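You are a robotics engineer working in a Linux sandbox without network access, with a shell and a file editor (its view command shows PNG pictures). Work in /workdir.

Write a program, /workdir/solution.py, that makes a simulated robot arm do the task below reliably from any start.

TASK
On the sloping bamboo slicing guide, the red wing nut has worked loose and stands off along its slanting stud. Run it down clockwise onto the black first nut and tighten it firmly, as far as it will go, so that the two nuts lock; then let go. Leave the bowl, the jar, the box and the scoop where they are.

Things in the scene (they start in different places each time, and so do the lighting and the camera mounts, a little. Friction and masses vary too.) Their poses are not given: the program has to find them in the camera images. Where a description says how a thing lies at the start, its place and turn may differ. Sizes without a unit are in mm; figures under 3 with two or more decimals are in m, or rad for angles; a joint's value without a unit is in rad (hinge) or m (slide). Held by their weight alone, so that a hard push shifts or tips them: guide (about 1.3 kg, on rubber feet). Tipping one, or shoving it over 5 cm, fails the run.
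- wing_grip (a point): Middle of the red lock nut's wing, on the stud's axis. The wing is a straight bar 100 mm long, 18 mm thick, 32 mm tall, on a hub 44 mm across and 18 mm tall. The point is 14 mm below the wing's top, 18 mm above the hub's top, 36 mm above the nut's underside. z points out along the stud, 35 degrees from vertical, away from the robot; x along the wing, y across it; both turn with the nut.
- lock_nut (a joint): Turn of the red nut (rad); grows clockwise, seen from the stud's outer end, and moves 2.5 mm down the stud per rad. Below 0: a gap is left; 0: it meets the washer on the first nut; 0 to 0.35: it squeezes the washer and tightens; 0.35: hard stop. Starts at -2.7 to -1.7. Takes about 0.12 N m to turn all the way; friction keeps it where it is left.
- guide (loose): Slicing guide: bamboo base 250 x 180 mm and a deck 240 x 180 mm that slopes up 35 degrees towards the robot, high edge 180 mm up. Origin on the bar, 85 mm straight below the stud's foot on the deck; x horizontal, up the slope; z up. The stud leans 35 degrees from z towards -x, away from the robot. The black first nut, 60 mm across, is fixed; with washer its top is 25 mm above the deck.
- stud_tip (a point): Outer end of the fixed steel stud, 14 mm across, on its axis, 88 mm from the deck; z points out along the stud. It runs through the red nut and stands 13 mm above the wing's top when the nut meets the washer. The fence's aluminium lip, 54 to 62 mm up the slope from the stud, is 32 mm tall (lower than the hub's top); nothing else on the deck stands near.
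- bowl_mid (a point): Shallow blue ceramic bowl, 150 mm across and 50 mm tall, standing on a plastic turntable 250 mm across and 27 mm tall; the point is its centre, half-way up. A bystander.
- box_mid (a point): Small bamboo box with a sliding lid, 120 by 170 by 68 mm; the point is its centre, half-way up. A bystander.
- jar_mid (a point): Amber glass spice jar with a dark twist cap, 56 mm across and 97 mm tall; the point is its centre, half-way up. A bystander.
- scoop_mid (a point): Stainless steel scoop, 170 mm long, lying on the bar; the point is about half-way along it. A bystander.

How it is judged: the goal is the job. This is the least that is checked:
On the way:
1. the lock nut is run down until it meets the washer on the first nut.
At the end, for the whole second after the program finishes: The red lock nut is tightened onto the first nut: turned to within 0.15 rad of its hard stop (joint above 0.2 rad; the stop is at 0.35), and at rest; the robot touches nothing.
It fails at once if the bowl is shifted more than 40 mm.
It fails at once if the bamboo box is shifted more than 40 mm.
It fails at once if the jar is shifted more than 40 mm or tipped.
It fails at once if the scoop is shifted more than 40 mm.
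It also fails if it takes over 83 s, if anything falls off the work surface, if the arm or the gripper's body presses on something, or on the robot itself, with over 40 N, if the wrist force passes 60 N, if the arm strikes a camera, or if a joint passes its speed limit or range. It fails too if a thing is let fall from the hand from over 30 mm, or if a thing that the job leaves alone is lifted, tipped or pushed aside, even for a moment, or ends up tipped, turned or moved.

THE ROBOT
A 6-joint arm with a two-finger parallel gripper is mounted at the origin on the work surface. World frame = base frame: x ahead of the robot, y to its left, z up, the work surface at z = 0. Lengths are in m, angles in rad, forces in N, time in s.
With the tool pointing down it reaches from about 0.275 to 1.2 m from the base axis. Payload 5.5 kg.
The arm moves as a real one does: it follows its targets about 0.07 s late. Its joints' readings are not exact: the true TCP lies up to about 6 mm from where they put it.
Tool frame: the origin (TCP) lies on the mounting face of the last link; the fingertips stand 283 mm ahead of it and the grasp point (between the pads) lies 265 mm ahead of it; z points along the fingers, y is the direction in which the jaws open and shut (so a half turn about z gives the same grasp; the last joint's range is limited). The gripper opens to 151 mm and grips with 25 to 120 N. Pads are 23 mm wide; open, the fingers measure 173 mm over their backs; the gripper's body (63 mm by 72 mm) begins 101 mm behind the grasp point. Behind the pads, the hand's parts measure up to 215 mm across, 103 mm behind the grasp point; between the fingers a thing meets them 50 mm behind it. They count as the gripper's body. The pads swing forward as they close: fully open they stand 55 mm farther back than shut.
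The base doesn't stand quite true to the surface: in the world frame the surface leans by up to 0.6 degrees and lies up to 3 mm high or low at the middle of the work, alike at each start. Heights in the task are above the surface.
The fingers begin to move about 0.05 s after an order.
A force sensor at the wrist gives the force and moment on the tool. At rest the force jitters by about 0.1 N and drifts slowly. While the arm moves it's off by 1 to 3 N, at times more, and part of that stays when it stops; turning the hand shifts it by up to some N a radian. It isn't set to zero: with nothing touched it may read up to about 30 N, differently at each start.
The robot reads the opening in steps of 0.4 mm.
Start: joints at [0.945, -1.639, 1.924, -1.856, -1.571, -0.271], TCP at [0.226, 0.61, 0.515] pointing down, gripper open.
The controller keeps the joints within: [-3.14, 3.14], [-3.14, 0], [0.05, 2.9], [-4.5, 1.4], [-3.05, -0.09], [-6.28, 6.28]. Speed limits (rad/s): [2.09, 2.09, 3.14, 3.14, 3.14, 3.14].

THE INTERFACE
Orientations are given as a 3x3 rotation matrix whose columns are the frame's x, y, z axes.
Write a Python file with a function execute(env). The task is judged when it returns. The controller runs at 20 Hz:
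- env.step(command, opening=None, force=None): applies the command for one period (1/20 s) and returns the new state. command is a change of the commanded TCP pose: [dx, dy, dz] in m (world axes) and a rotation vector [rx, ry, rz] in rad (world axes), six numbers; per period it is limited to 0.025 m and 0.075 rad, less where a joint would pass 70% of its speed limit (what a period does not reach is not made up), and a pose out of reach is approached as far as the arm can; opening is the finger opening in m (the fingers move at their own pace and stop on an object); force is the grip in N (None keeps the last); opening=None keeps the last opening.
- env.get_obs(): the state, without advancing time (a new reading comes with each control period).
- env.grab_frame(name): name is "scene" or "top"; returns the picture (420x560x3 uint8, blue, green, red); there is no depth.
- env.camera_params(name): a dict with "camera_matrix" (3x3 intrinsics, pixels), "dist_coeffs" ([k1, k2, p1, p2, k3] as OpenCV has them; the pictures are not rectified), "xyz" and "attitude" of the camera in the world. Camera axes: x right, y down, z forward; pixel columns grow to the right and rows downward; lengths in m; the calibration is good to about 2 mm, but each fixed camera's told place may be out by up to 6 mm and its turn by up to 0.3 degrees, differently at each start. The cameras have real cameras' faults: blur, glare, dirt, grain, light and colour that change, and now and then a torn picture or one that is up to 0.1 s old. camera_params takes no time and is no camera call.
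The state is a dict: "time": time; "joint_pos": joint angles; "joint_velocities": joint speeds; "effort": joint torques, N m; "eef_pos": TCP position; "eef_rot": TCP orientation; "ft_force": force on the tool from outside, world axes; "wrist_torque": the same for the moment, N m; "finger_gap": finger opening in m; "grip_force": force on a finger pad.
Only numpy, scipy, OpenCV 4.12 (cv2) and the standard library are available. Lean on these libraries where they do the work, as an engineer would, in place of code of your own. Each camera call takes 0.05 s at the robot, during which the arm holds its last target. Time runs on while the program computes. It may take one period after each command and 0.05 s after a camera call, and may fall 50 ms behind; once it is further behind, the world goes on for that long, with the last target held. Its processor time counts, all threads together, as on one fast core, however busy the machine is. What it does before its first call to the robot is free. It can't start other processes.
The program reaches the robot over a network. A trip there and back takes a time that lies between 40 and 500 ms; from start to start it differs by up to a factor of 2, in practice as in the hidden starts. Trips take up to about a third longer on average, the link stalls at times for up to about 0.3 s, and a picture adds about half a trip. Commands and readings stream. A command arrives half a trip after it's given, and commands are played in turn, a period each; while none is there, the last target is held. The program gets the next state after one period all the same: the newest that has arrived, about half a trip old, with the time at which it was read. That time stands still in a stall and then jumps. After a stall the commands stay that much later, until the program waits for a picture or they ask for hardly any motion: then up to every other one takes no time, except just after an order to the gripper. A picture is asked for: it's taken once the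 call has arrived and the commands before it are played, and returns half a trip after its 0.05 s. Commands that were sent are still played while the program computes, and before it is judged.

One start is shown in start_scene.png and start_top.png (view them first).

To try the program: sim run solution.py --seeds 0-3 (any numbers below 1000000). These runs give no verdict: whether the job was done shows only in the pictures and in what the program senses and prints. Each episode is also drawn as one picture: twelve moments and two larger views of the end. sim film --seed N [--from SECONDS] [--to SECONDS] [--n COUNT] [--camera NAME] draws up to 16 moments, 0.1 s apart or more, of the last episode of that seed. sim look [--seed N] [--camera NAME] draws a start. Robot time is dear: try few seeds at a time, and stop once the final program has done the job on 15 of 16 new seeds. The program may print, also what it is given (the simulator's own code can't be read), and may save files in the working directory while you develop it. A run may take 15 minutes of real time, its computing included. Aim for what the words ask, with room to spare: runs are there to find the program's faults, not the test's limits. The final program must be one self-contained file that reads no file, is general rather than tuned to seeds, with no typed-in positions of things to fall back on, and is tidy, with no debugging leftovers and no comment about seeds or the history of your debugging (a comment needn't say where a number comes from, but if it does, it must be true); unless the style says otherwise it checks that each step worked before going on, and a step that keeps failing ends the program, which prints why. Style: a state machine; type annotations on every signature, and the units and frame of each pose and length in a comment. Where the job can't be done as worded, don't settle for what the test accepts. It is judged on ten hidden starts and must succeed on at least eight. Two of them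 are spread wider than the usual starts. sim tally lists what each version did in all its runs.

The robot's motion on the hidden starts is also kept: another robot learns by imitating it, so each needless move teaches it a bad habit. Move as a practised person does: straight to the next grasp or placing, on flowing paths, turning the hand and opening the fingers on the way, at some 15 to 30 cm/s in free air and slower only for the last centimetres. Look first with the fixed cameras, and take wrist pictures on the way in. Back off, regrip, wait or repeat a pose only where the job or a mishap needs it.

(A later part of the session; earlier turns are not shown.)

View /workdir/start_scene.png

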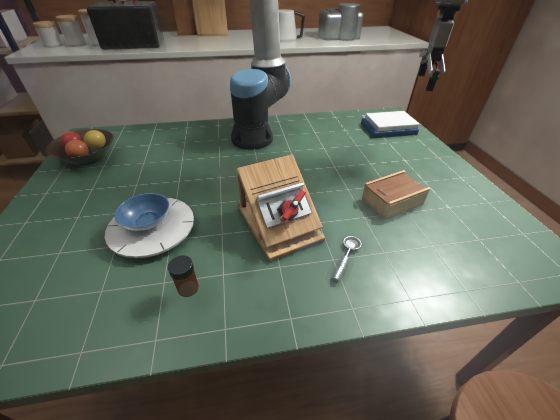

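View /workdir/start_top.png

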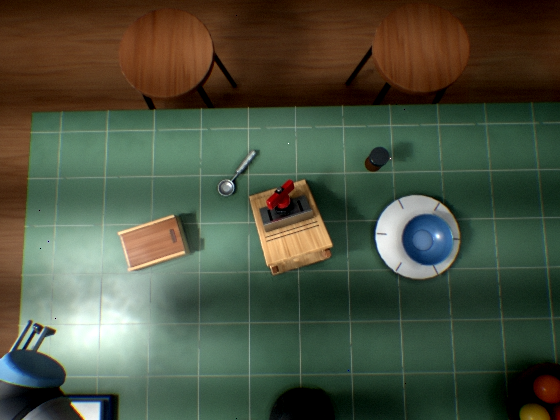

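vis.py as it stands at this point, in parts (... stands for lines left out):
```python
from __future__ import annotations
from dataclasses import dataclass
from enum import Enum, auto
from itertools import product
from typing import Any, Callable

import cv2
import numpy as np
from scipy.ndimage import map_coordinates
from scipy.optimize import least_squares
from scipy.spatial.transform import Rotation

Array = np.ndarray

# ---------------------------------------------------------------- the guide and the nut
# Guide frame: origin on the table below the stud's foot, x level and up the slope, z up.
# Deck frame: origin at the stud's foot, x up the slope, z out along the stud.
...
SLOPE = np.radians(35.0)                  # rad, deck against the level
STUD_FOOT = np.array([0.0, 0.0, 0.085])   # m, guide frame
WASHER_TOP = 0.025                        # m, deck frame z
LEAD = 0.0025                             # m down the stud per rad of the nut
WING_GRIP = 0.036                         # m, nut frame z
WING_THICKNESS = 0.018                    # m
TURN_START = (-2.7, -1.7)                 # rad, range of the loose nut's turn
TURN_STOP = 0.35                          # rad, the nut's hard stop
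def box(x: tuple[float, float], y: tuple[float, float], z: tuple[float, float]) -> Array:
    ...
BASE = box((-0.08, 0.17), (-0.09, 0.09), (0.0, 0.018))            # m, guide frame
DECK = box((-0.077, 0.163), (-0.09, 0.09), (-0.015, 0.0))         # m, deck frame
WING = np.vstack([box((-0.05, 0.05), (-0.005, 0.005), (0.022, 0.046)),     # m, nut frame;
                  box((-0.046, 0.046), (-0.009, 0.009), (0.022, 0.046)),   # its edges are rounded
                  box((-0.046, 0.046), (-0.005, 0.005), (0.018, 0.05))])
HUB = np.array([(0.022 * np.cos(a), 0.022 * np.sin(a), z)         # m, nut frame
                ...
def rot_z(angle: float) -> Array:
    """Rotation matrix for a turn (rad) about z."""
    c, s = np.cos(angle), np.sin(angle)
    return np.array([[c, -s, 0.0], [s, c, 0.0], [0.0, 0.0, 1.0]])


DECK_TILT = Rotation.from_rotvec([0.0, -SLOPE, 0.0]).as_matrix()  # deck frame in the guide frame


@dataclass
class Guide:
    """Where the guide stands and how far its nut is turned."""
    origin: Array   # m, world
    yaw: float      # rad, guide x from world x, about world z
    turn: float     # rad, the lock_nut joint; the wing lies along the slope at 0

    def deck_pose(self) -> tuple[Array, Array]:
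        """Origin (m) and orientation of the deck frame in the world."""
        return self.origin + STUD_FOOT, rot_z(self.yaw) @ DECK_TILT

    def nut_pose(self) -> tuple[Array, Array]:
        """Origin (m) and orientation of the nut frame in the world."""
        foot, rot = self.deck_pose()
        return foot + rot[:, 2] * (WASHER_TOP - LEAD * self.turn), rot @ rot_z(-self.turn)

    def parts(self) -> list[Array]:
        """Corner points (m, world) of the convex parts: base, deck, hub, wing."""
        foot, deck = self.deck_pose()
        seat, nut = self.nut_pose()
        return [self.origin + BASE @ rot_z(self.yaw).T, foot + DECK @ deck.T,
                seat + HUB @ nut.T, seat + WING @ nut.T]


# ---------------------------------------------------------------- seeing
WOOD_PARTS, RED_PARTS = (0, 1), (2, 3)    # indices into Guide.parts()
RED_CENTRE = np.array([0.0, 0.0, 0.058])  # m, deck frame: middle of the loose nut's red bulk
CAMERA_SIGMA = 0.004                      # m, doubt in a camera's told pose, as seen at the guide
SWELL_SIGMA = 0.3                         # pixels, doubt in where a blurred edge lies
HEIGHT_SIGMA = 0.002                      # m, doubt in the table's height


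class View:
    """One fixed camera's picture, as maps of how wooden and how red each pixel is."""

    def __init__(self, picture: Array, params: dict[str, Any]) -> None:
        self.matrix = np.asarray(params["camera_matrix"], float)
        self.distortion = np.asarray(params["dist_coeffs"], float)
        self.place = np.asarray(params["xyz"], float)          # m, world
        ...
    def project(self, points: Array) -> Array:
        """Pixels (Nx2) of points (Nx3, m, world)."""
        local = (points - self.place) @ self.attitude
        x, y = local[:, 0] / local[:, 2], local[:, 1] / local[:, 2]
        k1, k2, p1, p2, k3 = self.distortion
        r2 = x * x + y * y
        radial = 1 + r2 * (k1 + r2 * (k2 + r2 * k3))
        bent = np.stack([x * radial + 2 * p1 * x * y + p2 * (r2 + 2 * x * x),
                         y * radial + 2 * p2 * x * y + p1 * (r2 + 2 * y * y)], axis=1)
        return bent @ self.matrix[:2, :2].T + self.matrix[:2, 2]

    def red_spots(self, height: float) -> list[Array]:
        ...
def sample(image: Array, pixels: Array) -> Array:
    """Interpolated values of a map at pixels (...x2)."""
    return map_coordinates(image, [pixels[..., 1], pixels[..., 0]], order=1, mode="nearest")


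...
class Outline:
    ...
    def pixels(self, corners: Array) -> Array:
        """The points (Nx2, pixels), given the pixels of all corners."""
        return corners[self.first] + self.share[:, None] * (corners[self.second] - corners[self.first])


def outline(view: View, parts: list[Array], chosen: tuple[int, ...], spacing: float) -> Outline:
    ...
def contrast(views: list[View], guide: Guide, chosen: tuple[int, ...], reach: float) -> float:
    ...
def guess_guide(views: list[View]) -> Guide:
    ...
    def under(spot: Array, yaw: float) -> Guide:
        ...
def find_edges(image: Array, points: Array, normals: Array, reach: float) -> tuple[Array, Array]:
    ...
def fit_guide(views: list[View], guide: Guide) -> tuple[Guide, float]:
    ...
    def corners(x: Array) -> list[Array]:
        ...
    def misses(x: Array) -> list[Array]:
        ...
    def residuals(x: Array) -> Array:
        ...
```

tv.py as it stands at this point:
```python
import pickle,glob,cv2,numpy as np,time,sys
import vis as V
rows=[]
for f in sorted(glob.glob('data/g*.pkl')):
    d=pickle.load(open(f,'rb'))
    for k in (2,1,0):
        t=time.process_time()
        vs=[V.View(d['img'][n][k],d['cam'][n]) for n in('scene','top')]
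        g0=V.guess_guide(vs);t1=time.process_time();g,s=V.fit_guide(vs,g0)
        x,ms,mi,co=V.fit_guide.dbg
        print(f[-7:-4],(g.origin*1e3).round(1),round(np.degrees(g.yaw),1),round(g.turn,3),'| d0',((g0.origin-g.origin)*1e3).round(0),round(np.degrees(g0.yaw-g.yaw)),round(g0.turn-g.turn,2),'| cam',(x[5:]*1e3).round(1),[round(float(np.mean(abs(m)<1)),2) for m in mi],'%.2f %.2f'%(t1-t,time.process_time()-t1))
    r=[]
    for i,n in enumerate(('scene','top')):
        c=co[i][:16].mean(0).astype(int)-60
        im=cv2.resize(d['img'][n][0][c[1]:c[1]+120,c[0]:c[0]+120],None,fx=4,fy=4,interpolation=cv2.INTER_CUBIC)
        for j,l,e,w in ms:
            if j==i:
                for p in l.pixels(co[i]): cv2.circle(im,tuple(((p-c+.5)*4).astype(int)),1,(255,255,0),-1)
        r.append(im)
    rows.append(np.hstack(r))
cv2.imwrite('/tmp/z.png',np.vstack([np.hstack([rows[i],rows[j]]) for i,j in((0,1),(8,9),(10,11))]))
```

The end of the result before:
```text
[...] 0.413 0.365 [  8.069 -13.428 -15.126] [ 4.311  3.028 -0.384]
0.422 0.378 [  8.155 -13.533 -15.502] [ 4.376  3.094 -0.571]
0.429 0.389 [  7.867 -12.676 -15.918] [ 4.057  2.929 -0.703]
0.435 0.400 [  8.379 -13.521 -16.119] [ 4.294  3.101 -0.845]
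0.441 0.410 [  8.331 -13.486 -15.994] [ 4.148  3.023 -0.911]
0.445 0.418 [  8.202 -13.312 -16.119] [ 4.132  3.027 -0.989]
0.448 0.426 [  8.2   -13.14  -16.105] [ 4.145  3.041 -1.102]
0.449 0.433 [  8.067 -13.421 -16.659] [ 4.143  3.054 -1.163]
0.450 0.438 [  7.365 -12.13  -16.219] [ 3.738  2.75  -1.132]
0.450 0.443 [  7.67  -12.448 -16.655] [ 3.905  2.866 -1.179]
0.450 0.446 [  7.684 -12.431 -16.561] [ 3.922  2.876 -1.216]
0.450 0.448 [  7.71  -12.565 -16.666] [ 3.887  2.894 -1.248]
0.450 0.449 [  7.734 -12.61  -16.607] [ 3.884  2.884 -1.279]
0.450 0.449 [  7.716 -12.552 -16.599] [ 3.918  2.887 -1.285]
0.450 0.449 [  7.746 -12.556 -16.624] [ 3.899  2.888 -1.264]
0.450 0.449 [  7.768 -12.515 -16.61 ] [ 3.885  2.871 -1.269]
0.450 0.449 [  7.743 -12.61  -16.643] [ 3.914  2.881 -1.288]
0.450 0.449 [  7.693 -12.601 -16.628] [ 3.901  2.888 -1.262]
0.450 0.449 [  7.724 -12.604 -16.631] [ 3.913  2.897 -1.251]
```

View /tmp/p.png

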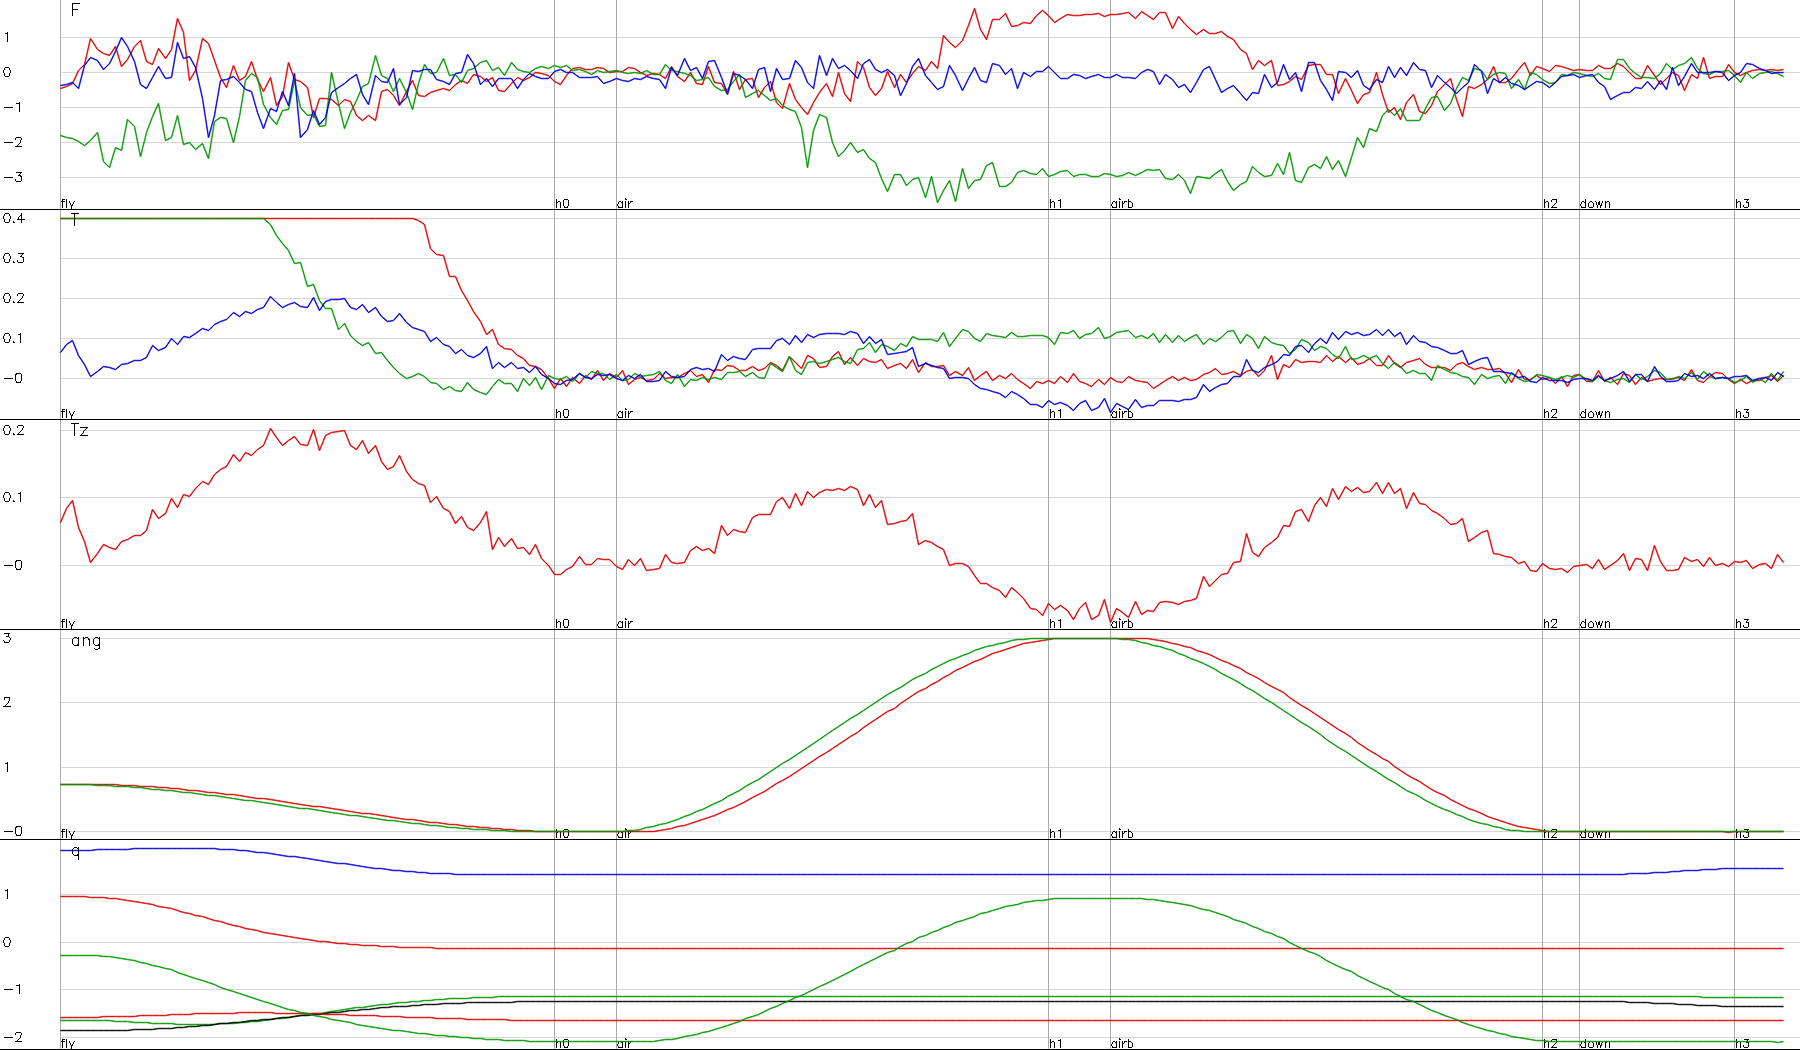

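```bash
cd /workdir; cat > solution.py <<'E'
"""Run the slicing guide's red wing nut down its stud and lock it against the first nut.

The guide and the wing are found by fitting their outlines in the two fixed cameras. The hand
comes in along the stud, centres itself on the wing by touch, and makes the whole turn in one
grip, giving way to side loads, until the wrist feels the hard stop.

States: LOOK -> APPROACH -> GRIP -> RUN_DOWN -> TIGHTEN -> RELEASE -> DONE.
A step whose check fails leads to RECOVER and a new LOOK; repeated failure ends the program.
Units are m, rad, N and s. "World" is the robot's base frame.
"""
from __future__ import annotations

from dataclasses import dataclass
from enum import Enum, auto
from itertools import product
from typing import Any

import cv2
import numpy as np
from scipy.ndimage import map_coordinates
from scipy.optimize import least_squares
from scipy.spatial.transform import Rotation

Array = np.ndarray


class StepFailed(Exception):
    """A step's check did not pass; the message says why."""


# ---------------------------------------------------------------- the guide and the nut
# Guide frame: origin on the table below the stud's foot, x level and up the slope, z up.
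# Deck frame: origin at the stud's foot, x up the slope, z out along the stud.
# Nut frame: origin at the nut's underside, x along the wing, z out along the stud.
SLOPE = np.radians(35.0)                  # rad, deck against the level
STUD_FOOT = np.array([0.0, 0.0, 0.085])   # m, guide frame
WASHER_TOP = 0.025                        # m, deck frame z
LEAD = 0.0025                             # m down the stud per rad of the nut
WING_GRIP = 0.036                         # m, nut frame z
WING_THICKNESS = 0.018                    # m, nut frame y
TURN_LOOSE = -2.2                         # rad, middle of the range in which the nut starts
TURN_STOP = 0.35                          # rad, the nut's hard stop


def box(x: tuple[float, float], y: tuple[float, float], z: tuple[float, float]) -> Array:
    """Corners (8x3, m) of a box, in the frame in which its extents (m) are given."""
    return np.array(list(product(x, y, z)))


def rot_z(angle: float) -> Array:
    """Rotation matrix for a turn (rad) about z."""
    c, s = np.cos(angle), np.sin(angle)
    return np.array([[c, -s, 0.0], [s, c, 0.0], [0.0, 0.0, 1.0]])


DECK_TILT = Rotation.from_rotvec([0.0, -SLOPE, 0.0]).as_matrix()   # deck frame in the guide frame
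BASE = box((-0.08, 0.17), (-0.09, 0.09), (0.0, 0.018))                     # m, guide frame
DECK = box((-0.077, 0.163), (-0.09, 0.09), (-0.015, 0.0))                  # m, deck frame
WING = np.vstack([box((-0.05, 0.05), (-0.005, 0.005), (0.022, 0.046)),     # m, nut frame;
                  box((-0.046, 0.046), (-0.009, 0.009), (0.022, 0.046)),   # a bar with
                  box((-0.046, 0.046), (-0.005, 0.005), (0.018, 0.05))])   # bevelled edges
HUB = np.array([(0.022 * np.cos(a), 0.022 * np.sin(a), z)                  # m, nut frame
                for a in np.linspace(0, 2 * np.pi, 16, endpoint=False) for z in (0.0, 0.018)])


@dataclass
class Guide:
    """Where the guide stands and how far its nut is turned."""
    origin: Array   # m, world
    yaw: float      # rad, guide x from world x, about world z
    turn: float     # rad, the lock_nut joint; the wing lies along the slope at 0

    def deck_pose(self) -> tuple[Array, Array]:
        """Origin (m) and orientation of the deck frame in the world."""
        return self.origin + STUD_FOOT, rot_z(self.yaw) @ DECK_TILT

    def nut_pose(self) -> tuple[Array, Array]:
        """Origin (m) and orientation of the nut frame in the world."""
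        foot, deck = self.deck_pose()
        return foot + deck[:, 2] * (WASHER_TOP - LEAD * self.turn), deck @ rot_z(-self.turn)

    def parts(self) -> list[Array]:
        """Corner points (m, world) of the convex parts: base, deck, hub, wing."""
        foot, deck = self.deck_pose()
        seat, nut = self.nut_pose()
        return [self.origin + BASE @ rot_z(self.yaw).T, foot + DECK @ deck.T,
                seat + HUB @ nut.T, seat + WING @ nut.T]


# ---------------------------------------------------------------- seeing
CAMERAS = ("scene", "top")
WOOD, RED = (0, 1), (2, 3)                # each colour's indices into Guide.parts()
RED_CENTRE = np.array([0.0, 0.0, 0.06])   # m, deck frame: middle of the nut's red bulk
CAMERA_SIGMA = 0.004                      # m, doubt in a camera's told pose, as seen at the guide
SWELL_SIGMA = 0.3                         # pixels, doubt in where a blurred edge lies
HEIGHT_SIGMA = 0.002                      # m, doubt in the table's height (world z)
MAX_CAMERA_ERROR = 0.015                  # m, a fit that needs more than this is not believed
GOOD_FIT = 0.65                           # share of an outline that lies within a pixel of an edge


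class View:
    """One fixed camera's picture, as maps of how wooden and how red each pixel is."""

    def __init__(self, picture: Array, params: dict[str, Any]) -> None:
        self.matrix = np.asarray(params["camera_matrix"], float)
        self.distortion = np.asarray(params["dist_coeffs"], float)
        self.place = np.asarray(params["xyz"], float)          # m, world
        self.attitude = np.asarray(params["attitude"], float)  # camera frame in the world
        blue, green, red = cv2.split(cv2.GaussianBlur(picture.astype(np.float32), (0, 0), 0.7))
        light = cv2.GaussianBlur((blue + green + red) / 3, (0, 0), 6.0) + 20.0
        redness = np.minimum(red - 2 * green + blue, 2 * (red - green)).clip(0.0)
        self.maps = {WOOD: (red - green) / light, RED: redness / light}

    def project(self, points: Array) -> Array:
        """Pixels (Nx2) of points (Nx3, m, world)."""
        local = (points - self.place) @ self.attitude   # m, camera frame
        pixels, _ = cv2.projectPoints(local, np.zeros(3), np.zeros(3), self.matrix, self.distortion)
        return pixels[:, 0]

    def red_spots(self, height: float) -> list[Array]:
        """The reddest nut-sized spots, as points (m, world) at the given height (m, world z)."""
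        red = self.maps[RED]
        score = cv2.blur(red, (21, 21)) - cv2.blur(red, (61, 61))
        spots = []
        for _ in range(3):
            peak = cv2.minMaxLoc(score)[3]
            cv2.circle(score, peak, 35, 0.0, -1)
            patch = cv2.getRectSubPix(red, (51, 51), peak)
            rows, columns = np.nonzero(patch >= 0.4 * patch.max())
            pixel = np.array([[[columns.mean(), rows.mean()]]]) + peak - 25
            flat = cv2.undistortPoints(pixel, self.matrix, self.distortion)
            ray = self.attitude @ np.append(flat.ravel(), 1.0)   # world
            if ray[2] < -0.1:
                spots.append(self.place + ray * (height - self.place[2]) / ray[2])
        return spots


@dataclass
class Outline:
    """Points on an outline in one view, each lying between two of the guide's corners."""
    first: Array    # index of the one corner in the stacked Guide.parts()
    second: Array   # index of the other
    share: Array    # how far from the one to the other
    normal: Array   # outward unit normal in the picture

    def pixels(self, corners: Array) -> Array:
        """The points (Nx2, pixels), given the pixels of all corners."""
        start = corners[self.first]
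        return start + self.share[:, None] * (corners[self.second] - start)


def sample(image: Array, pixels: Array) -> Array:
    """Interpolated values of a map at pixels (...x2)."""
    return map_coordinates(image, [pixels[..., 1], pixels[..., 0]], order=1, mode="nearest")


def outline(corners: Array, colour: tuple[int, ...], spacing: float) -> Outline:
    """The visible outline of one colour, from the pixels of all corners; spacing in pixels."""
    starts = np.cumsum([0, len(BASE), len(DECK), len(HUB), len(WING)])
    hulls = [a + cv2.convexHull(corners[a:b].astype(np.float32), returnPoints=False).ravel()
             for a, b in zip(starts, starts[1:])]
    sides = [corners[np.roll(hull, -1)] - corners[hull] for hull in hulls]
    lengths = [np.linalg.norm(side, axis=1) + 1e-9 for side in sides]
    normals = [side[:, ::-1] * [1, -1] / length[:, None] for side, length in zip(sides, lengths)]
    found = []
    for i in colour:
        ends = np.cumsum(lengths[i])
        along = np.arange(spacing / 2, ends[-1], spacing)
        k = np.searchsorted(ends, along)
        share = 1 - (ends[k] - along) / lengths[i][k]
        points = corners[hulls[i][k]] + share[:, None] * sides[i][k]
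        free = np.ones(len(k), bool)
        for j in set(colour + RED) - {i}:
            beyond = points @ normals[j].T - np.sum(corners[hulls[j]] * normals[j], axis=1)
            free &= beyond.max(axis=1) > 1.0
        k = k[free]
        found.append((hulls[i][k], np.roll(hulls[i], -1)[k], share[free], normals[i][k]))
    return Outline(*(np.concatenate(column) for column in zip(*found)))


def best_guess(views: list[View], guesses: list[Guide], colour: tuple[int, ...],
               reach: float) -> Guide:
    """The guess whose colour falls most from reach (pixels) inside its outline to as far outside."""
    scores = np.zeros(len(guesses))
    for i, guess in enumerate(guesses):
        points = np.vstack(guess.parts())   # m, world
        for view in views:
            corners = view.project(points)
            line = outline(corners, colour, 4.0)
            pixels, step, image = line.pixels(corners), reach * line.normal, view.maps[colour]
            fall = sample(image, pixels - step) - sample(image, pixels + step)
            scores[i] += np.mean(np.tanh(fall / 0.4))
    return guesses[int(np.argmax(scores))]


def guess_guide(views: list[View], turn: float) -> Guide:
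    """A rough pose from the red spots, with the nut within a quarter turn of turn (rad)."""
    centre = STUD_FOOT + DECK_TILT @ RED_CENTRE                              # m, guide frame
    spots = [spot for view in views for spot in view.red_spots(centre[2])    # m, world
             if 0.25 < np.hypot(*spot[:2]) < 1.2]
    if not spots:
        raise StepFailed("nothing red is in sight within the arm's reach")
    yaws = np.pi + np.radians(np.arange(-80, 81, 8))   # rad: the slope rises towards the robot
    best = best_guess(views, [Guide(spot - rot_z(yaw) @ centre, yaw, turn)
                              for spot, yaw in product(spots, yaws)], WOOD, 5.0)
    shifts = np.linspace(-0.02, 0.02, 5)               # m, world x and y
    best = best_guess(views, [Guide(best.origin + [dx, dy, 0.0], best.yaw, turn)
                              for dx, dy in product(shifts, shifts)], WOOD, 3.0)
    return best_guess(views, [Guide(best.origin, best.yaw, turn + more)
                              for more in np.linspace(-1.5, 1.5, 21)], RED, 3.0)


def find_edges(image: Array, pixels: Array, normals: Array, reach: float) -> tuple[Array, Array]:
    """Pixels of the steepest fall within reach (pixels) along each normal, and their weights."""
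    offsets = np.arange(-reach - 0.75, reach + 0.76, 0.25)
    profile = sample(image, pixels[:, None] + offsets[None, :, None] * normals[:, None])
    fall = profile[:, :-6] - profile[:, 6:]
    peak = fall.max(axis=1)
    crest = (fall - 0.7 * peak[:, None]).clip(0.0) + 1e-9
    shift = crest @ offsets[3:-3] / crest.sum(axis=1)
    return pixels + shift[:, None] * normals, (peak / max(np.median(peak), 0.05)).clip(0.0, 1.0)


def fit_guide(views: list[View], guess: Guide) -> tuple[Guide, Array]:
    """Refine a pose on the outlines; also gives, per view, the share of them that fits."""
    # Unknowns: origin (m, world), yaw and turn (rad), then for each view the camera's error
    # (m, world) and how far blur swells its wooden and its red outline (pixels).
    x = np.r_[guess.origin, guess.yaw, guess.turn, np.zeros(5 * len(views))]
    sigmas = np.tile([CAMERA_SIGMA] * 3 + [SWELL_SIGMA] * 2, len(views))

    def corners(x: Array) -> list[Array]:
        points = np.vstack(Guide(x[:3], x[3], x[4]).parts())   # m, world
        return [view.project(points + own[:3]) for view, own in zip(views, x[5:].reshape(-1, 5))]

    def misses(x: Array) -> list[Array]:
        seen, swells = corners(x), x[5:].reshape(-1, 5)[:, 3:].ravel()
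        return [np.sum((line.pixels(seen[i]) - edges) * line.normal, axis=1) + swell
                for (i, line, edges, _), swell in zip(matches, swells)]

    def residuals(x: Array) -> Array:
        miss = np.concatenate([m * match[3] for m, match in zip(misses(x), matches)])
        robust = np.sign(miss) * np.sqrt(np.log1p((4 * miss / reach) ** 2)) * reach / 4
        return np.r_[robust, x[2] / HEIGHT_SIGMA, x[5:] / sigmas]

    for reach in (7.0, 5.0, 3.0, 2.5, 2.5):   # pixels
        matches = []
        for i, (view, seen) in enumerate(zip(views, corners(x))):
            for colour, spacing in ((WOOD, 2.0), (RED, 1.0)):
                line = outline(seen, colour, spacing)
                edges, weights = find_edges(view.maps[colour], line.pixels(seen), line.normal, reach)
                matches.append((i, line, edges, weights))
        x = least_squares(residuals, x, x_scale="jac", max_nfev=4).x
    shares = [np.mean((np.abs(m) < 1.0) & (match[3] > 0.25)) for m, match in zip(misses(x), matches)]
    believed = np.linalg.norm(x[5:].reshape(-1, 5)[:, :3], axis=1).max() < MAX_CAMERA_ERROR
    return Guide(x[:3], x[3], x[4]), np.reshape(shares, (-1, 2)).min(axis=1) * believed


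# ---------------------------------------------------------------- the hand
PERIOD = 0.05          # s
GRASP_AHEAD = 0.265    # m, tool z: from the TCP to the grasp point
MOMENT_ARM = 0.407     # m, tool z: wrist moment per side force at the pads
GRIP_FORCE = 30.0      # N
STIFFNESS = 15000.0    # N/m, of fingers, nut and guide together


class Hand:
    """The arm, commanded by its grasp point, and the load that its fingers feel."""

    def __init__(self, env: Any) -> None:
        self.env = env
        self.state = env.get_obs()
        self.fresh = True                                  # the last step brought a new reading
        self.point, self.rot = self.pose()                 # commanded: m, world; tool in world
        self.zero = self.wrench()                          # N and N m, world: read when unloaded

    def pose(self) -> tuple[Array, Array]:
        """The measured grasp point (m, world) and tool orientation (world)."""
        rot = np.array(self.state["eef_rot"])
        return self.state["eef_pos"] + GRASP_AHEAD * rot[:, 2], rot

    def wrench(self) -> Array:
        """The wrist sensor's raw force (N) and moment (N m), world axes."""
        return np.r_[self.state["ft_force"], self.state["wrist_torque"]]

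    def track_zero(self) -> None:
        """Let the sensor's zero follow its reading, while nothing is touched."""
        self.zero += 0.3 * (self.wrench() - self.zero)

    def force(self) -> Array:
        """Force on the pads (N, world); sideways it comes from the moment, which drifts less."""
        load, axis = self.wrench() - self.zero, self.pose()[1][:, 2]
        return np.cross(load[3:], axis) / MOMENT_ARM + (load[:3] @ axis) * axis

    def resistance(self) -> float:
        """Moment (N m) against a clockwise turn, that is, about tool -z."""
        return float((self.zero - self.wrench())[3:] @ self.pose()[1][:, 2])

    def move(self, point: Array, rot: Array, opening: float | None = None) -> None:
        """For one period, command the grasp point (m, world), orientation and opening (m)."""
        shift = point - self.point - GRASP_AHEAD * (rot[:, 2] - self.rot[:, 2])   # m, world
        twist = Rotation.from_matrix(rot @ self.rot.T).as_rotvec()                # rad, world
        before = self.state["time"]
        self.state = self.env.step(np.r_[shift, twist], opening, GRIP_FORCE)
        self.fresh = self.state["time"] > before
        self.point, self.rot = point, rot

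    def hold(self, opening: float | None = None) -> None:
        """Stay put for one period, ordering an opening (m) if one is given."""
        self.move(self.point, self.rot, opening)


def towards(start: Array, goal: Array, limit: float) -> Array:
    """The point (m, world) at most limit (m) from start on the way to goal."""
    return start + (goal - start) * min(1.0, limit / (np.linalg.norm(goal - start) + 1e-12))


# ---------------------------------------------------------------- paths through the air
AIR_SPEED = 0.28       # m/s, of the grasp point
TCP_SPEED = 0.4        # m/s, of the TCP
AIR_SPIN = 1.1         # rad/s
ACCELERATION = 0.5     # m/s^2
NEAR_SPEED = 0.07      # m/s, with the fingers beside the wing
NEAR = 0.03            # m, along the stud: from here on the fingers are beside the wing
STANDOFF = 0.055       # m, along the stud: length of the straight way in and out
ARC_RISE = 0.1         # m, world z, and m along the stud: handles of the arc over the deck


def swoop(start: Array, start_rot: Array, goal: Array, goal_rot: Array) -> tuple[Array, Rotation]:
    """Grasp points (m, world) and orientations on an arc that ends straight along the goal's z."""
    axis = goal_rot[:, 2]
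    gate = goal - STANDOFF * axis                                  # m, world
    handle = gate - ARC_RISE * axis                                # m, world
    crest = (start + handle) / 2                                   # m, world
    crest[2] = max(start[2], gate[2] + ARC_RISE)
    t = np.linspace(0.0, 1.0, 200)[:, None]
    arc = ((1 - t) ** 3 * start + 3 * t * (1 - t) ** 2 * crest
           + 3 * t ** 2 * (1 - t) * handle + t ** 3 * gate)
    line = np.linspace(gate, goal, 40)[1:]
    blend = np.vstack([t * t * (3 - 2 * t), np.ones((len(line), 1))])
    twist = Rotation.from_matrix(goal_rot @ start_rot.T).as_rotvec()   # rad, world
    return np.vstack([arc, line]), Rotation.from_rotvec(blend * twist) * Rotation.from_matrix(start_rot)


def pace(points: Array, rots: Rotation, wing: Array) -> list[tuple[Array, Array]]:
    """One pose (m, world) per period along a path, from rest to rest, slow near wing (m, world)."""
    steps = np.linalg.norm(np.diff(points, axis=0), axis=1) + 1e-9            # m
    tcp = points - rots.apply([0.0, 0.0, GRASP_AHEAD])                        # m, world
    least = np.max([steps / AIR_SPEED, np.linalg.norm(np.diff(tcp, axis=0), axis=1) / TCP_SPEED,
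                    (rots[1:] * rots[:-1].inv()).magnitude() / AIR_SPIN], axis=0)   # s per step
    speed = np.r_[0.0, (steps / least)[1:], 0.0]                              # m/s
    near = np.linalg.norm(points - wing, axis=1) < NEAR
    speed[near] = np.minimum(speed[near], NEAR_SPEED)
    way = np.r_[0.0, np.cumsum(steps)]                                        # m along the path
    speed = np.sqrt(np.min(speed ** 2 + 2 * ACCELERATION * np.abs(way[:, None] - way), axis=1))
    times = np.r_[0.0, np.cumsum(2 * steps / (speed[:-1] + speed[1:]))]       # s
    ticks = np.linspace(0.0, times[-1], int(np.ceil(times[-1] / PERIOD)) + 1)[1:]
    path = np.column_stack([np.interp(ticks, times, column) for column in points.T])
    return list(zip(path, Slerp(times, rots)(ticks).as_matrix()))


# ---------------------------------------------------------------- following the stud
PRESS = 2.0            # N, along the stud: steadies the guide while the nut turns
GIVE_SPEED = 0.03      # m/s, the fastest the hand gives way to a load


class Screw:
    """Kalman filter for the path on which the gripped nut turns without loading the guide.

    Its state is the stud's axis at the height of the first grip (m, world) and the grasp point's
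    offset from that axis (m, tool x and y). Each reading tells where the load would vanish.
    """

    def __init__(self, point: Array, rot: Array, turn: float) -> None:
        self.rot, self.turn = rot, turn   # tool in the world, and the nut's turn (rad), at the grip
        self.x = np.r_[point, 0.0, 0.0]
        self.covariance = np.diag([0.005, 0.005, 0.005, 0.005, 0.001]) ** 2

    def pose(self, turn: float) -> tuple[Array, Array]:
        """Grasp point (m, world) and tool orientation (world) at the nut's turn (rad)."""
        rot = self.rot @ rot_z(turn - self.turn)
        return self.x[:3] + rot @ np.r_[self.x[3:], LEAD * (turn - self.turn)], rot

    def turn_of(self, rot: Array, near: float) -> float:
        """The nut's turn (rad) for a tool orientation (world), within half a turn of near (rad)."""
        return near + Rotation.from_matrix(self.pose(near)[1].T @ rot).as_rotvec()[2]

    def update(self, point: Array, turn: float, force: Array) -> None:
        """Take in the force (N, world) felt at a grasp point (m, world) and a turn (rad)."""
        expected, rot = self.pose(turn)
        relaxed = point + (force + PRESS * rot[:, 2]) / STIFFNESS   # m, world
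        model = np.column_stack([np.eye(3), rot[:, :2]])
        doubt = self.covariance + np.diag([1e-4, 1e-4, 1e-4, 1e-4, 1e-4]) ** 2
        gain = doubt @ model.T @ np.linalg.inv(model @ doubt @ model.T + 2e-4 ** 2 * np.eye(3))
        self.x = self.x + gain @ (relaxed - expected)
        self.covariance = doubt - gain @ model @ doubt


# ---------------------------------------------------------------- the job
CLEAR_OPENING = 0.046  # m, finger gap on the way in and out
HUB_CLEARANCE = 0.009  # m, nut frame z: grasp point above wing_grip, to keep the tips off the hub
FEEL_SPEED = 0.01      # m/s, slowest closing of the gap while feeling for the wing
TOUCH = 0.8            # N, a pad has met the wing
BUMP = 10.0            # N, a finger has run into something
OVERLOAD = 30.0        # N, the hand is fighting the guide
SPIN = 1.2             # rad/s, running the nut down
SPIN_UP = 1.2          # rad/s^2
SPIN_DOWN = 2.5        # rad/s^2
CREEP = 0.1            # rad/s, into the stop
CREEP_FROM = 0.3       # rad, the nut's turn at which the creep begins
CREEP_LEAD = 0.035     # rad, the most that the command may run ahead of the reading at the stop
STOP_WINDOW = 0.12     # rad, how far from its expected turn the stop may be felt
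MET_STOP = 0.15        # N m over the running resistance: the nut has met its stop
FIRM = 0.4             # N m over the running resistance: the nuts are locked
JAMMED = 0.7           # N m, resistance that a loose nut never puts up
MAX_FAILURES = 3
LAST_RETRY = 55.0      # s, later than this there is no time for another try


class State(Enum):
    LOOK = auto()
    APPROACH = auto()
    GRIP = auto()
    RUN_DOWN = auto()
    TIGHTEN = auto()
    RELEASE = auto()
    RECOVER = auto()
    DONE = auto()


class Job:
    """The state machine: each state's method does its step, checks it and names the next state."""

    guide: Guide
    screw: Screw

    def __init__(self, env: Any) -> None:
        self.env = env
        self.hand = Hand(env)
        self.home = self.hand.pose()   # m, world, and orientation: out of the cameras' way
        self.turn = TURN_LOOSE         # rad, the nut's turn as last seen or commanded
        self.locked = False

    def run(self) -> None:
        """Step through the states until the job is done or keeps failing."""
        steps = {State.LOOK: self.look, State.APPROACH: self.approach, State.GRIP: self.grip,
                 State.RUN_DOWN: self.run_down, State.TIGHTEN: self.tighten,
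                 State.RELEASE: self.release, State.RECOVER: self.recover}
        state, failures = State.LOOK, 0
        while state is not State.DONE:
            try:
                state = steps[state]()
            except StepFailed as reason:
                failures += 1
                print(f"{state.name} failed: {reason}")
                if failures >= MAX_FAILURES or self.hand.state["time"] > LAST_RETRY:
                    print("Giving up: out of tries or of time.")
                    if state not in (State.LOOK, State.RELEASE, State.RECOVER):
                        state, failures = State.RELEASE, MAX_FAILURES
                        continue
                    return
                if state not in (State.LOOK, State.RELEASE):
                    state = State.RECOVER
        print("Done: the nut is locked and let go." if self.locked else "The nut is not locked.")

    def look(self) -> State:
        """Find the guide and the wing; if a picture is poor, average it with further ones."""
        pictures: dict[str, list[Array]] = {name: [] for name in CAMERAS}
        for _ in range(3):
            for name in CAMERAS:
                pictures[name].append(self.env.grab_frame(name))
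            views = [View(np.median(pictures[name], axis=0), self.env.camera_params(name))
                     for name in CAMERAS]
            guide, shares = fit_guide(views, guess_guide(views, self.turn))
            if shares.min() >= GOOD_FIT:
                break
        else:
            # One camera is blinded or misled; the other will do, with the table's known height.
            fits = [fit_guide([view], guess_guide([view], self.turn)) for view in views]
            guide, shares = fits[int(np.argmax([share[0] for _, share in fits]))]
            if shares[0] < GOOD_FIT:
                raise StepFailed("the guide's outline fits in neither camera")
        self.guide, self.turn = guide, guide.turn
        print(f"Guide at {guide.origin[:2].round(3)} m, yaw {guide.yaw:.2f} rad, "
              f"nut at {guide.turn:.2f} rad; outline fit {shares.round(2)}.")
        return State.APPROACH

    def approach(self) -> State:
        """Swing over the deck and come down the stud with the fingers astride the wing."""
        hand = self.hand
        seat, nut = self.guide.nut_pose()
        goal = seat + (WING_GRIP + HUB_CLEARANCE) * nut[:, 2]   # m, world
        side = 1.0 if nut[:, 0] @ hand.rot[:, 0] > 0 else -1.0  # the nearer of the two grasps
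        rot = nut @ np.diag([side, -side, -1.0])                # tool in the world
        for pose in pace(*swoop(hand.point, hand.rot, goal, rot), goal):
            hand.move(*pose, CLEAR_OPENING)
            if np.linalg.norm(hand.force()) > BUMP:
                raise StepFailed("the fingers ran into something")
            hand.track_zero()
        return State.GRIP

    def grip(self) -> State:
        """Close gently, shifting across to the wing's middle as soon as one pad touches it."""
        hand = self.hand
        across = hand.rot[:, 1]   # world: the direction in which the jaws shut
        middle = hand.point       # m, world: where the grasp point belongs
        order = CLEAR_OPENING     # m
        touched = False
        for _ in range(int(6.0 / PERIOD)):
            point, gap = hand.pose()[0], hand.state["finger_gap"]
            slack = max(gap - WING_THICKNESS, 0.0)   # m
            push = float(hand.force() @ across)      # N
            if np.linalg.norm(hand.force()) > OVERLOAD:
                raise StepFailed("the fingers pressed too hard while closing")
            if hand.state["grip_force"] > 0.7 * GRIP_FORCE:
                if abs(gap - WING_THICKNESS) > 0.004:
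                    raise StepFailed(f"the fingers shut to {gap * 1000:.0f} mm, not on the wing")
                self.screw = Screw(hand.point, hand.rot, self.turn)
                return State.RUN_DOWN
            if gap > CLEAR_OPENING - 0.004:
                hand.track_zero()
            elif abs(push) > TOUCH:
                offset = (point - middle) @ across + np.sign(push) * slack / 2 + push / STIFFNESS
                middle, touched = middle + offset * across, True
            # The closing slows as the pads near the wing, and is brisk again once they are centred.
            centred = touched and np.linalg.norm(middle - hand.point) < 0.0005
            speed = max(FEEL_SPEED, 2.5 * (order - WING_THICKNESS - 0.008), 0.03 * centred)   # m/s
            order = order - speed * PERIOD if order > WING_THICKNESS else 0.0
            hand.move(towards(hand.point, middle, GIVE_SPEED * PERIOD), hand.rot, order)
        raise StepFailed("the fingers took no grip")

    def twist(self, turn: float) -> float:
        """Command the nut's turn (rad) for one period; returns the turn (rad) last measured."""
        hand = self.hand
        point, rot = self.screw.pose(turn)
        hand.move(towards(hand.point, point, GIVE_SPEED * PERIOD), rot)
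        self.turn = turn
        point, rot = hand.pose()
        measured = self.screw.turn_of(rot, turn)
        if hand.fresh:
            self.screw.update(point, measured, hand.force())
        if np.linalg.norm(hand.force()) > OVERLOAD:
            raise StepFailed("the hand is straining against the guide")
        if abs(hand.state["finger_gap"] - WING_THICKNESS) > 0.005:
            raise StepFailed("the wing slipped in the fingers")
        return measured

    def run_down(self) -> State:
        """Turn briskly until the nut squeezes the washer, slowing just short of the stop."""
        speed = 0.0   # rad/s
        while self.turn < CREEP_FROM:
            braking = np.sqrt(CREEP ** 2 + 2 * SPIN_DOWN * (CREEP_FROM - self.turn))   # rad/s
            speed = min(SPIN, speed + SPIN_UP * PERIOD, max(braking - SPIN_DOWN * PERIOD, CREEP))
            measured = self.twist(self.turn + speed * PERIOD)
            if self.hand.resistance() > JAMMED:
                raise StepFailed(f"the nut jammed at {measured:.2f} rad")
            self.running += 0.2 * (self.hand.resistance() - self.running)
        return State.TIGHTEN

    def tighten(self) -> State:
        """Creep on until the stop pushes back firmly."""
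        measured, moment = CREEP_FROM, 0.0   # rad; N m over the running resistance
        for _ in range(int(6.0 / PERIOD)):
            limit = max(measured, CREEP_FROM) + CREEP_LEAD * (1.0 if moment < MET_STOP else 0.4)
            measured = self.twist(float(np.clip(limit, self.turn, self.turn + CREEP * PERIOD)))
            moment = self.hand.resistance() - self.running
            if moment > FIRM:
                if measured < TURN_STOP - STOP_WINDOW:
                    raise StepFailed(f"the nut stuck at {measured:.2f} rad, short of its stop")
                print(f"Stop felt at {measured:.2f} rad, with {moment:.2f} N m over the running moment.")
                self.locked = True
                return State.RELEASE
            if measured > TURN_STOP + 2 * STOP_WINDOW:
                break
        raise StepFailed("no stop was felt")

    def open_fingers(self) -> None:
        """Open the fingers until they stand clear of the wing."""
        for _ in range(int(2.0 / PERIOD)):
            self.hand.hold(CLEAR_OPENING)
            if self.hand.state["finger_gap"] > WING_THICKNESS + 0.008:
                return
        raise StepFailed("the fingers did not open")

    def follow(self, points: Array, rots: Rotation) -> None:
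        """Leave the wing along a path (m, world) and check that the hand gets to its end."""
        hand = self.hand
        for pose in pace(points, rots, points[0]):
            hand.move(*pose)
        for _ in range(int(1.5 / PERIOD)):
            if np.linalg.norm(hand.pose()[0] - hand.point) < 0.005:
                return
            hand.hold()
        raise StepFailed("the hand did not get clear of the wing")

    def release(self) -> State:
        """Let go and draw the hand back along the stud."""
        hand = self.hand
        self.open_fingers()
        points = np.linspace(hand.point, hand.point - STANDOFF * hand.rot[:, 2], 40)   # m, world
        self.follow(points, Rotation.from_matrix([hand.rot] * len(points)))
        return State.DONE

    def recover(self) -> State:
        """Let go and return to where the hand hides nothing from the cameras."""
        hand = self.hand
        self.open_fingers()
        points, rots = swoop(*self.home, hand.point, hand.rot)
        self.follow(points[::-1], rots[::-1])
        return State.LOOK


def execute(env: Any) -> None:
    """Entry point."""
    Job(env).run()
E
sed -i 's/import Rotation$/import Rotation, Slerp/; s/^        self.locked = False/        self.running = 0.0             # N m, resistance of the freely turning nut\n        self.locked = False/' solution.py
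cat > tv.py <<'E'
import pickle,glob,cv2,numpy as np,time,sys
import solution as V
np.set_printoptions(suppress=True,linewidth=200,precision=2)
rng=np.random.default_rng(0)
deg={'plain':lambda a:a,'bright':lambda a:(a*1.5+50).clip(0,255),'dark':lambda a:(a*.3+rng.normal(0,5,a.shape)).clip(0,255),'warm':lambda a:(a*[.75,1,1.25]).clip(0,255),'cool':lambda a:(a*[1.25,1,.75]).clip(0,255),'blur':lambda a:cv2.GaussianBlur(a,(0,0),1.6)}
for f in sorted(glob.glob('data/g*.pkl')):
    d=pickle.load(open(f,'rb'));out=''
    for k,fn in deg.items():
        t=time.process_time()
        vs=[V.View(fn(d['img'][n][0]),d['cam'][n]) for n in('scene','top')]
        g0=V.guess_guide(vs,-2.2);g,s=V.fit_guide(vs,g0)
        if k=='plain':
            G=g;print(f[-7:-4],g.origin*1e3,round(np.degrees(g.yaw),1),round(g.turn,3),'d0',(g0.origin-g.origin)*1e3,round(np.degrees(g0.yaw-g.yaw)),s,'%.2f'%(time.process_time()-t))
            for v in vs:
                g,s=V.fit_guide([v],V.guess_guide([v],-2.2));out+=' | one %.1f %.1f %.2f %s'%(np.linalg.norm(g.origin-G.origin)*1e3,np.degrees(g.yaw-G.yaw),g.turn-G.turn,s)
        else: out+=' | %s %.1f %.1f %.2f %s'%(k,np.linalg.norm(g.origin-G.origin)*1e3,np.degrees(g.yaw-G.yaw),g.turn-G.turn,s)
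    print('   ',out)
E
OMP_NUM_THREADS=1 python3 tv.py
cat > tp.py <<'E'
import numpy as np, solution as S
from scipy.spatial.transform import Rotation as Ro
from itertools import product
R0=np.array([[.34736,.93773,0],[.93773,-.34736,0],[0,0,-1]]);R0=Ro.from_matrix(R0).as_matrix();p0=np.array([.226,.61,.25]);W=[]
for x,y,yaw,q in product((.42,.55,.7),(-.22,0,.2),(115,135,180,225),(-2.7,-1.7)):
    g=S.Guide(np.array([x,y,0]),np.radians(yaw),q);s,N=g.nut_pose();goal=s+.045*N[:,2]
    sd=1 if N[:,0]@R0[:,0]>0 else -1;R=N@np.diag([sd,-sd,-1.])
    P=S.pace(*S.swoop(p0,R0,goal,R),goal);p=np.array([a for a,_ in P]);r=Ro.from_matrix([b for _,b in P]);z=r.as_matrix()[:,:,2]
    f,D=g.deck_pose();cl=9
    for sy in(-.035,.035):
        tip=(p+.018*z+sy*r.as_matrix()[:,:,1]-f)@D
        cl=min(cl,np.linalg.norm(tip-tip.clip([-.077,-.09,-.015],[.163,.09,0]),axis=1)[:-15].min())
    w=p-.382*z
    W.append([len(P)*.05,np.linalg.norm(np.diff(p-.265*z,axis=0),axis=1).max(),(r[1:]*r[:-1].inv()).magnitude().max(),cl,np.linalg.norm(w-[1.2,-.09,.65],axis=1).min(),np.linalg.norm(np.diff(p,2,axis=0),axis=1).max()*400,np.linalg.norm(np.diff(p-.265*z,2,axis=0),axis=1).max()*400])
print('T dTCP drot deckclear camdist acc tcpacc');print(np.min(W,0).round(3),np.max(W,0).round(3))
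E
python3 tp.py
```

```text
000 [ 499.82 -118.72    1.44] 159.7 -2.321 d0 [ 5.32  3.9  -1.44] 4 [0.86 0.92] 0.22
     | one 6.1 0.0 -0.00 [0.86] | one 3.3 -0.0 0.00 [0.92] | bright 0.9 0.0 -0.00 [0.77 0.9 ] | dark 1.1 -0.0 -0.00 [0.79 0.82] | warm 0.9 0.0 0.00 [0.77 0.92] | cool 0.3 0.0 -0.00 [0.67 0.79] | blur 1.1 0.1 0.00 [0.87 0.94]
001 [627.92  57.89  -0.42] 179.9 -1.984 d0 [ 2.92 -6.35  0.42] 0 [0.91 0.92] 0.20
     | one 6.2 0.0 0.01 [0.89] | one 5.2 -0.1 -0.02 [0.88] | bright 1.7 -0.1 0.01 [0.89 0.69] | dark 1.4 0.2 0.01 [0.76 0.64] | warm 0.7 -0.1 0.00 [0.92 0.94] | cool 1.5 0.0 -0.00 [0.77 0.85] | blur 0.6 -0.0 -0.01 [0.9  0.74]
002 [540.82  70.82   0.34] 180.1 -1.79 d0 [ 2.63 -1.53 -0.34] 0 [0.74 0.93] 0.21
     | one 4.9 0.2 0.00 [0.72] | one 2.4 -0.1 -0.00 [0.93] | bright 0.8 0.1 0.01 [0.85 0.91] | dark 0.8 0.0 0.01 [0.71 0.86] | warm 0.9 -0.0 0.00 [0.81 0.94] | cool 1.5 0.0 -0.00 [0.72 0.84] | blur 0.5 0.0 -0.01 [0.9  0.89]
003 [524.48 -84.75   0.06] 161.5 -2.12 d0 [-4.39  3.14 -0.06] 3 [0.91 0.93] 0.19
     | one 2.5 0.1 0.00 [0.91] | one 2.5 -0.1 -0.00 [0.93] | bright 1.4 -0.0 -0.02 [0.82 0.94] | dark 0.3 0.1 -0.01 [0.73 0.79] | warm 0.9 -0.0 -0.00 [0.73 0.92] | cool 1.9 -0.1 -0.01 [0.71 0.88] | blur 0.9 0.1 -0.00 [0.92 0.94]
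004 [536.92  16.62   0.04] 155.8 -1.835 d0 [-3.93  4.51 -0.04] 0 [0.81 0.94] 0.21
     | one 1.1 0.1 0.01 [0.81] | one 1.0 -0.1 -0.01 [0.94] | bright 0.8 -0.1 -0.00 [0.87 0.88] | dark 0.6 0.1 0.00 [0.74 0.76] | warm 0.7 -0.0 0.00 [0.81 0.94] | cool 0.9 -0.1 -0.00 [0.8  0.91] | blur 0.7 0.1 -0.00 [0.92 0.95]
005 [482.43  13.59  -0.13] 170.5 -2.213 d0 [ 3.42 -0.1   0.13] 1 [0.96 0.93] 0.19
     | one 4.6 0.3 0.00 [0.95] | one 2.0 -0.1 -0.00 [0.93] | bright 1.5 -0.1 -0.01 [0.92 0.87] | dark 1.5 -0.1 0.01 [0.79 0.88] | warm 0.5 -0.0 -0.00 [0.78 0.93] | cool 1.9 0.4 0.00 [0.85 0.89] | blur 1.0 0.1 -0.02 [0.95 0.95]
006 [499.38  -5.9   -0.03] 169.4 -2.159 d0 [ 3.91 -0.79  0.03] 3 [0.76 0.92] 0.23
     | one 1.4 0.0 0.00 [0.77] | one 1.3 -0.0 -0.00 [0.92] | bright 1.6 0.1 -0.00 [0.62 0.9 ] | dark 0.9 -0.1 -0.01 [0.71 0.81] | warm 1.2 0.0 -0.00 [0.81 0.91] | cool 0.9 0.2 0.00 [0.78 0.8 ] | blur 1.1 -0.0 -0.01 [0.95 0.92]
007 [521.77  47.62  -0.13] 157.3 -2.191 d0 [-3.55  1.04  0.13] -1 [0.78 0.91] 0.19
     | one 6.2 -0.3 0.01 [0.78] | one 3.6 0.2 -0.00 [0.91] | bright 0.4 -0.0 -0.01 [0.78 0.86] | dark 1.0 0.1 0.02 [0.76 0.83] | warm 0.5 -0.0 -0.00 [0.79 0.91] | cool 2.2 0.3 -0.00 [0.81 0.79] | blur 0.8 0.0 -0.00 [0.81 0.91]
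008 [489.98  86.18  -0.79] 182.2 -2.502 d0 [-1.88  2.49  0.79] 6 [0.89 0.94] 0.20
     | one 3.8 0.3 0.00 [0.89] | one 2.3 -0.2 -0.00 [0.94] | bright 1.2 -0.0 -0.01 [0.64 0.88] | dark 0.4 0.1 0.00 [0.85 0.8 ] | warm 0.8 -0.0 -0.00 [0.88 0.91] | cool 1.8 0.4 0.00 [0.81 0.92] | blur 0.3 0.2 -0.01 [0.91 0.94]
009 [545.11  38.39   0.65] 185.2 -1.798 d0 [-2.22 -1.75 -0.65] 3 [0.91 0.86] 0.19
     | one 7.2 0.2 0.01 [0.92] | one 4.0 -0.3 -0.01 [0.9] | bright 1.5 0.2 -0.01 [0.85 0.45] | dark 0.6 -0.0 -0.01 [0.78 0.81] | warm 0.4 0.1 0.00 [0.9  0.56] | cool 1.1 -0.1 -0.00 [0.89 0.62] | blur 0.5 0.0 -0.01 [0.9  0.88]
010 [ 591.65 -134.88    0.08] 146.0 -2.384 d0 [ 2.77  4.09 -0.08] 2 [0.93 0.93] 0.22
     | one 2.9 0.0 -0.00 [0.93] | one 2.8 -0.0 0.00 [0.93] | bright 1.8 0.1 -0.00 [0.9  0.93] | dark 0.8 0.2 0.00 [0.8  0.89] | warm 0.8 0.0 0.00 [0.9  0.93] | cool 0.6 -0.2 -0.01 [0.85 0.79] | blur 1.1 0.1 0.01 [0.9  0.91]
011 [558.94 -87.27   0.36] 132.4 -2.109 d0 [-4.61 -3.69 -0.36] 0 [0.84 0.88] 0.22
     | one 2.8 -0.2 -0.00 [0.82] | one 2.3 0.2 0.00 [0.87] | bright 1.1 -0.1 -0.01 [0.85 0.27] | dark 0.8 -0.1 -0.01 [0.81 0.8 ] | warm 0.9 0.1 -0.01 [0.84 0.7 ] | cool 0.5 -0.1 -0.01 [0.81 0.85] | blur 1.0 0.1 0.01 [0.83 0.87]
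T dTCP drot deckclear camdist acc tcpacc
[2.75  0.014 0.018 0.056 0.254 0.966 0.752] [4.85  0.02  0.055 0.123 0.771 2.601 3.222]
```

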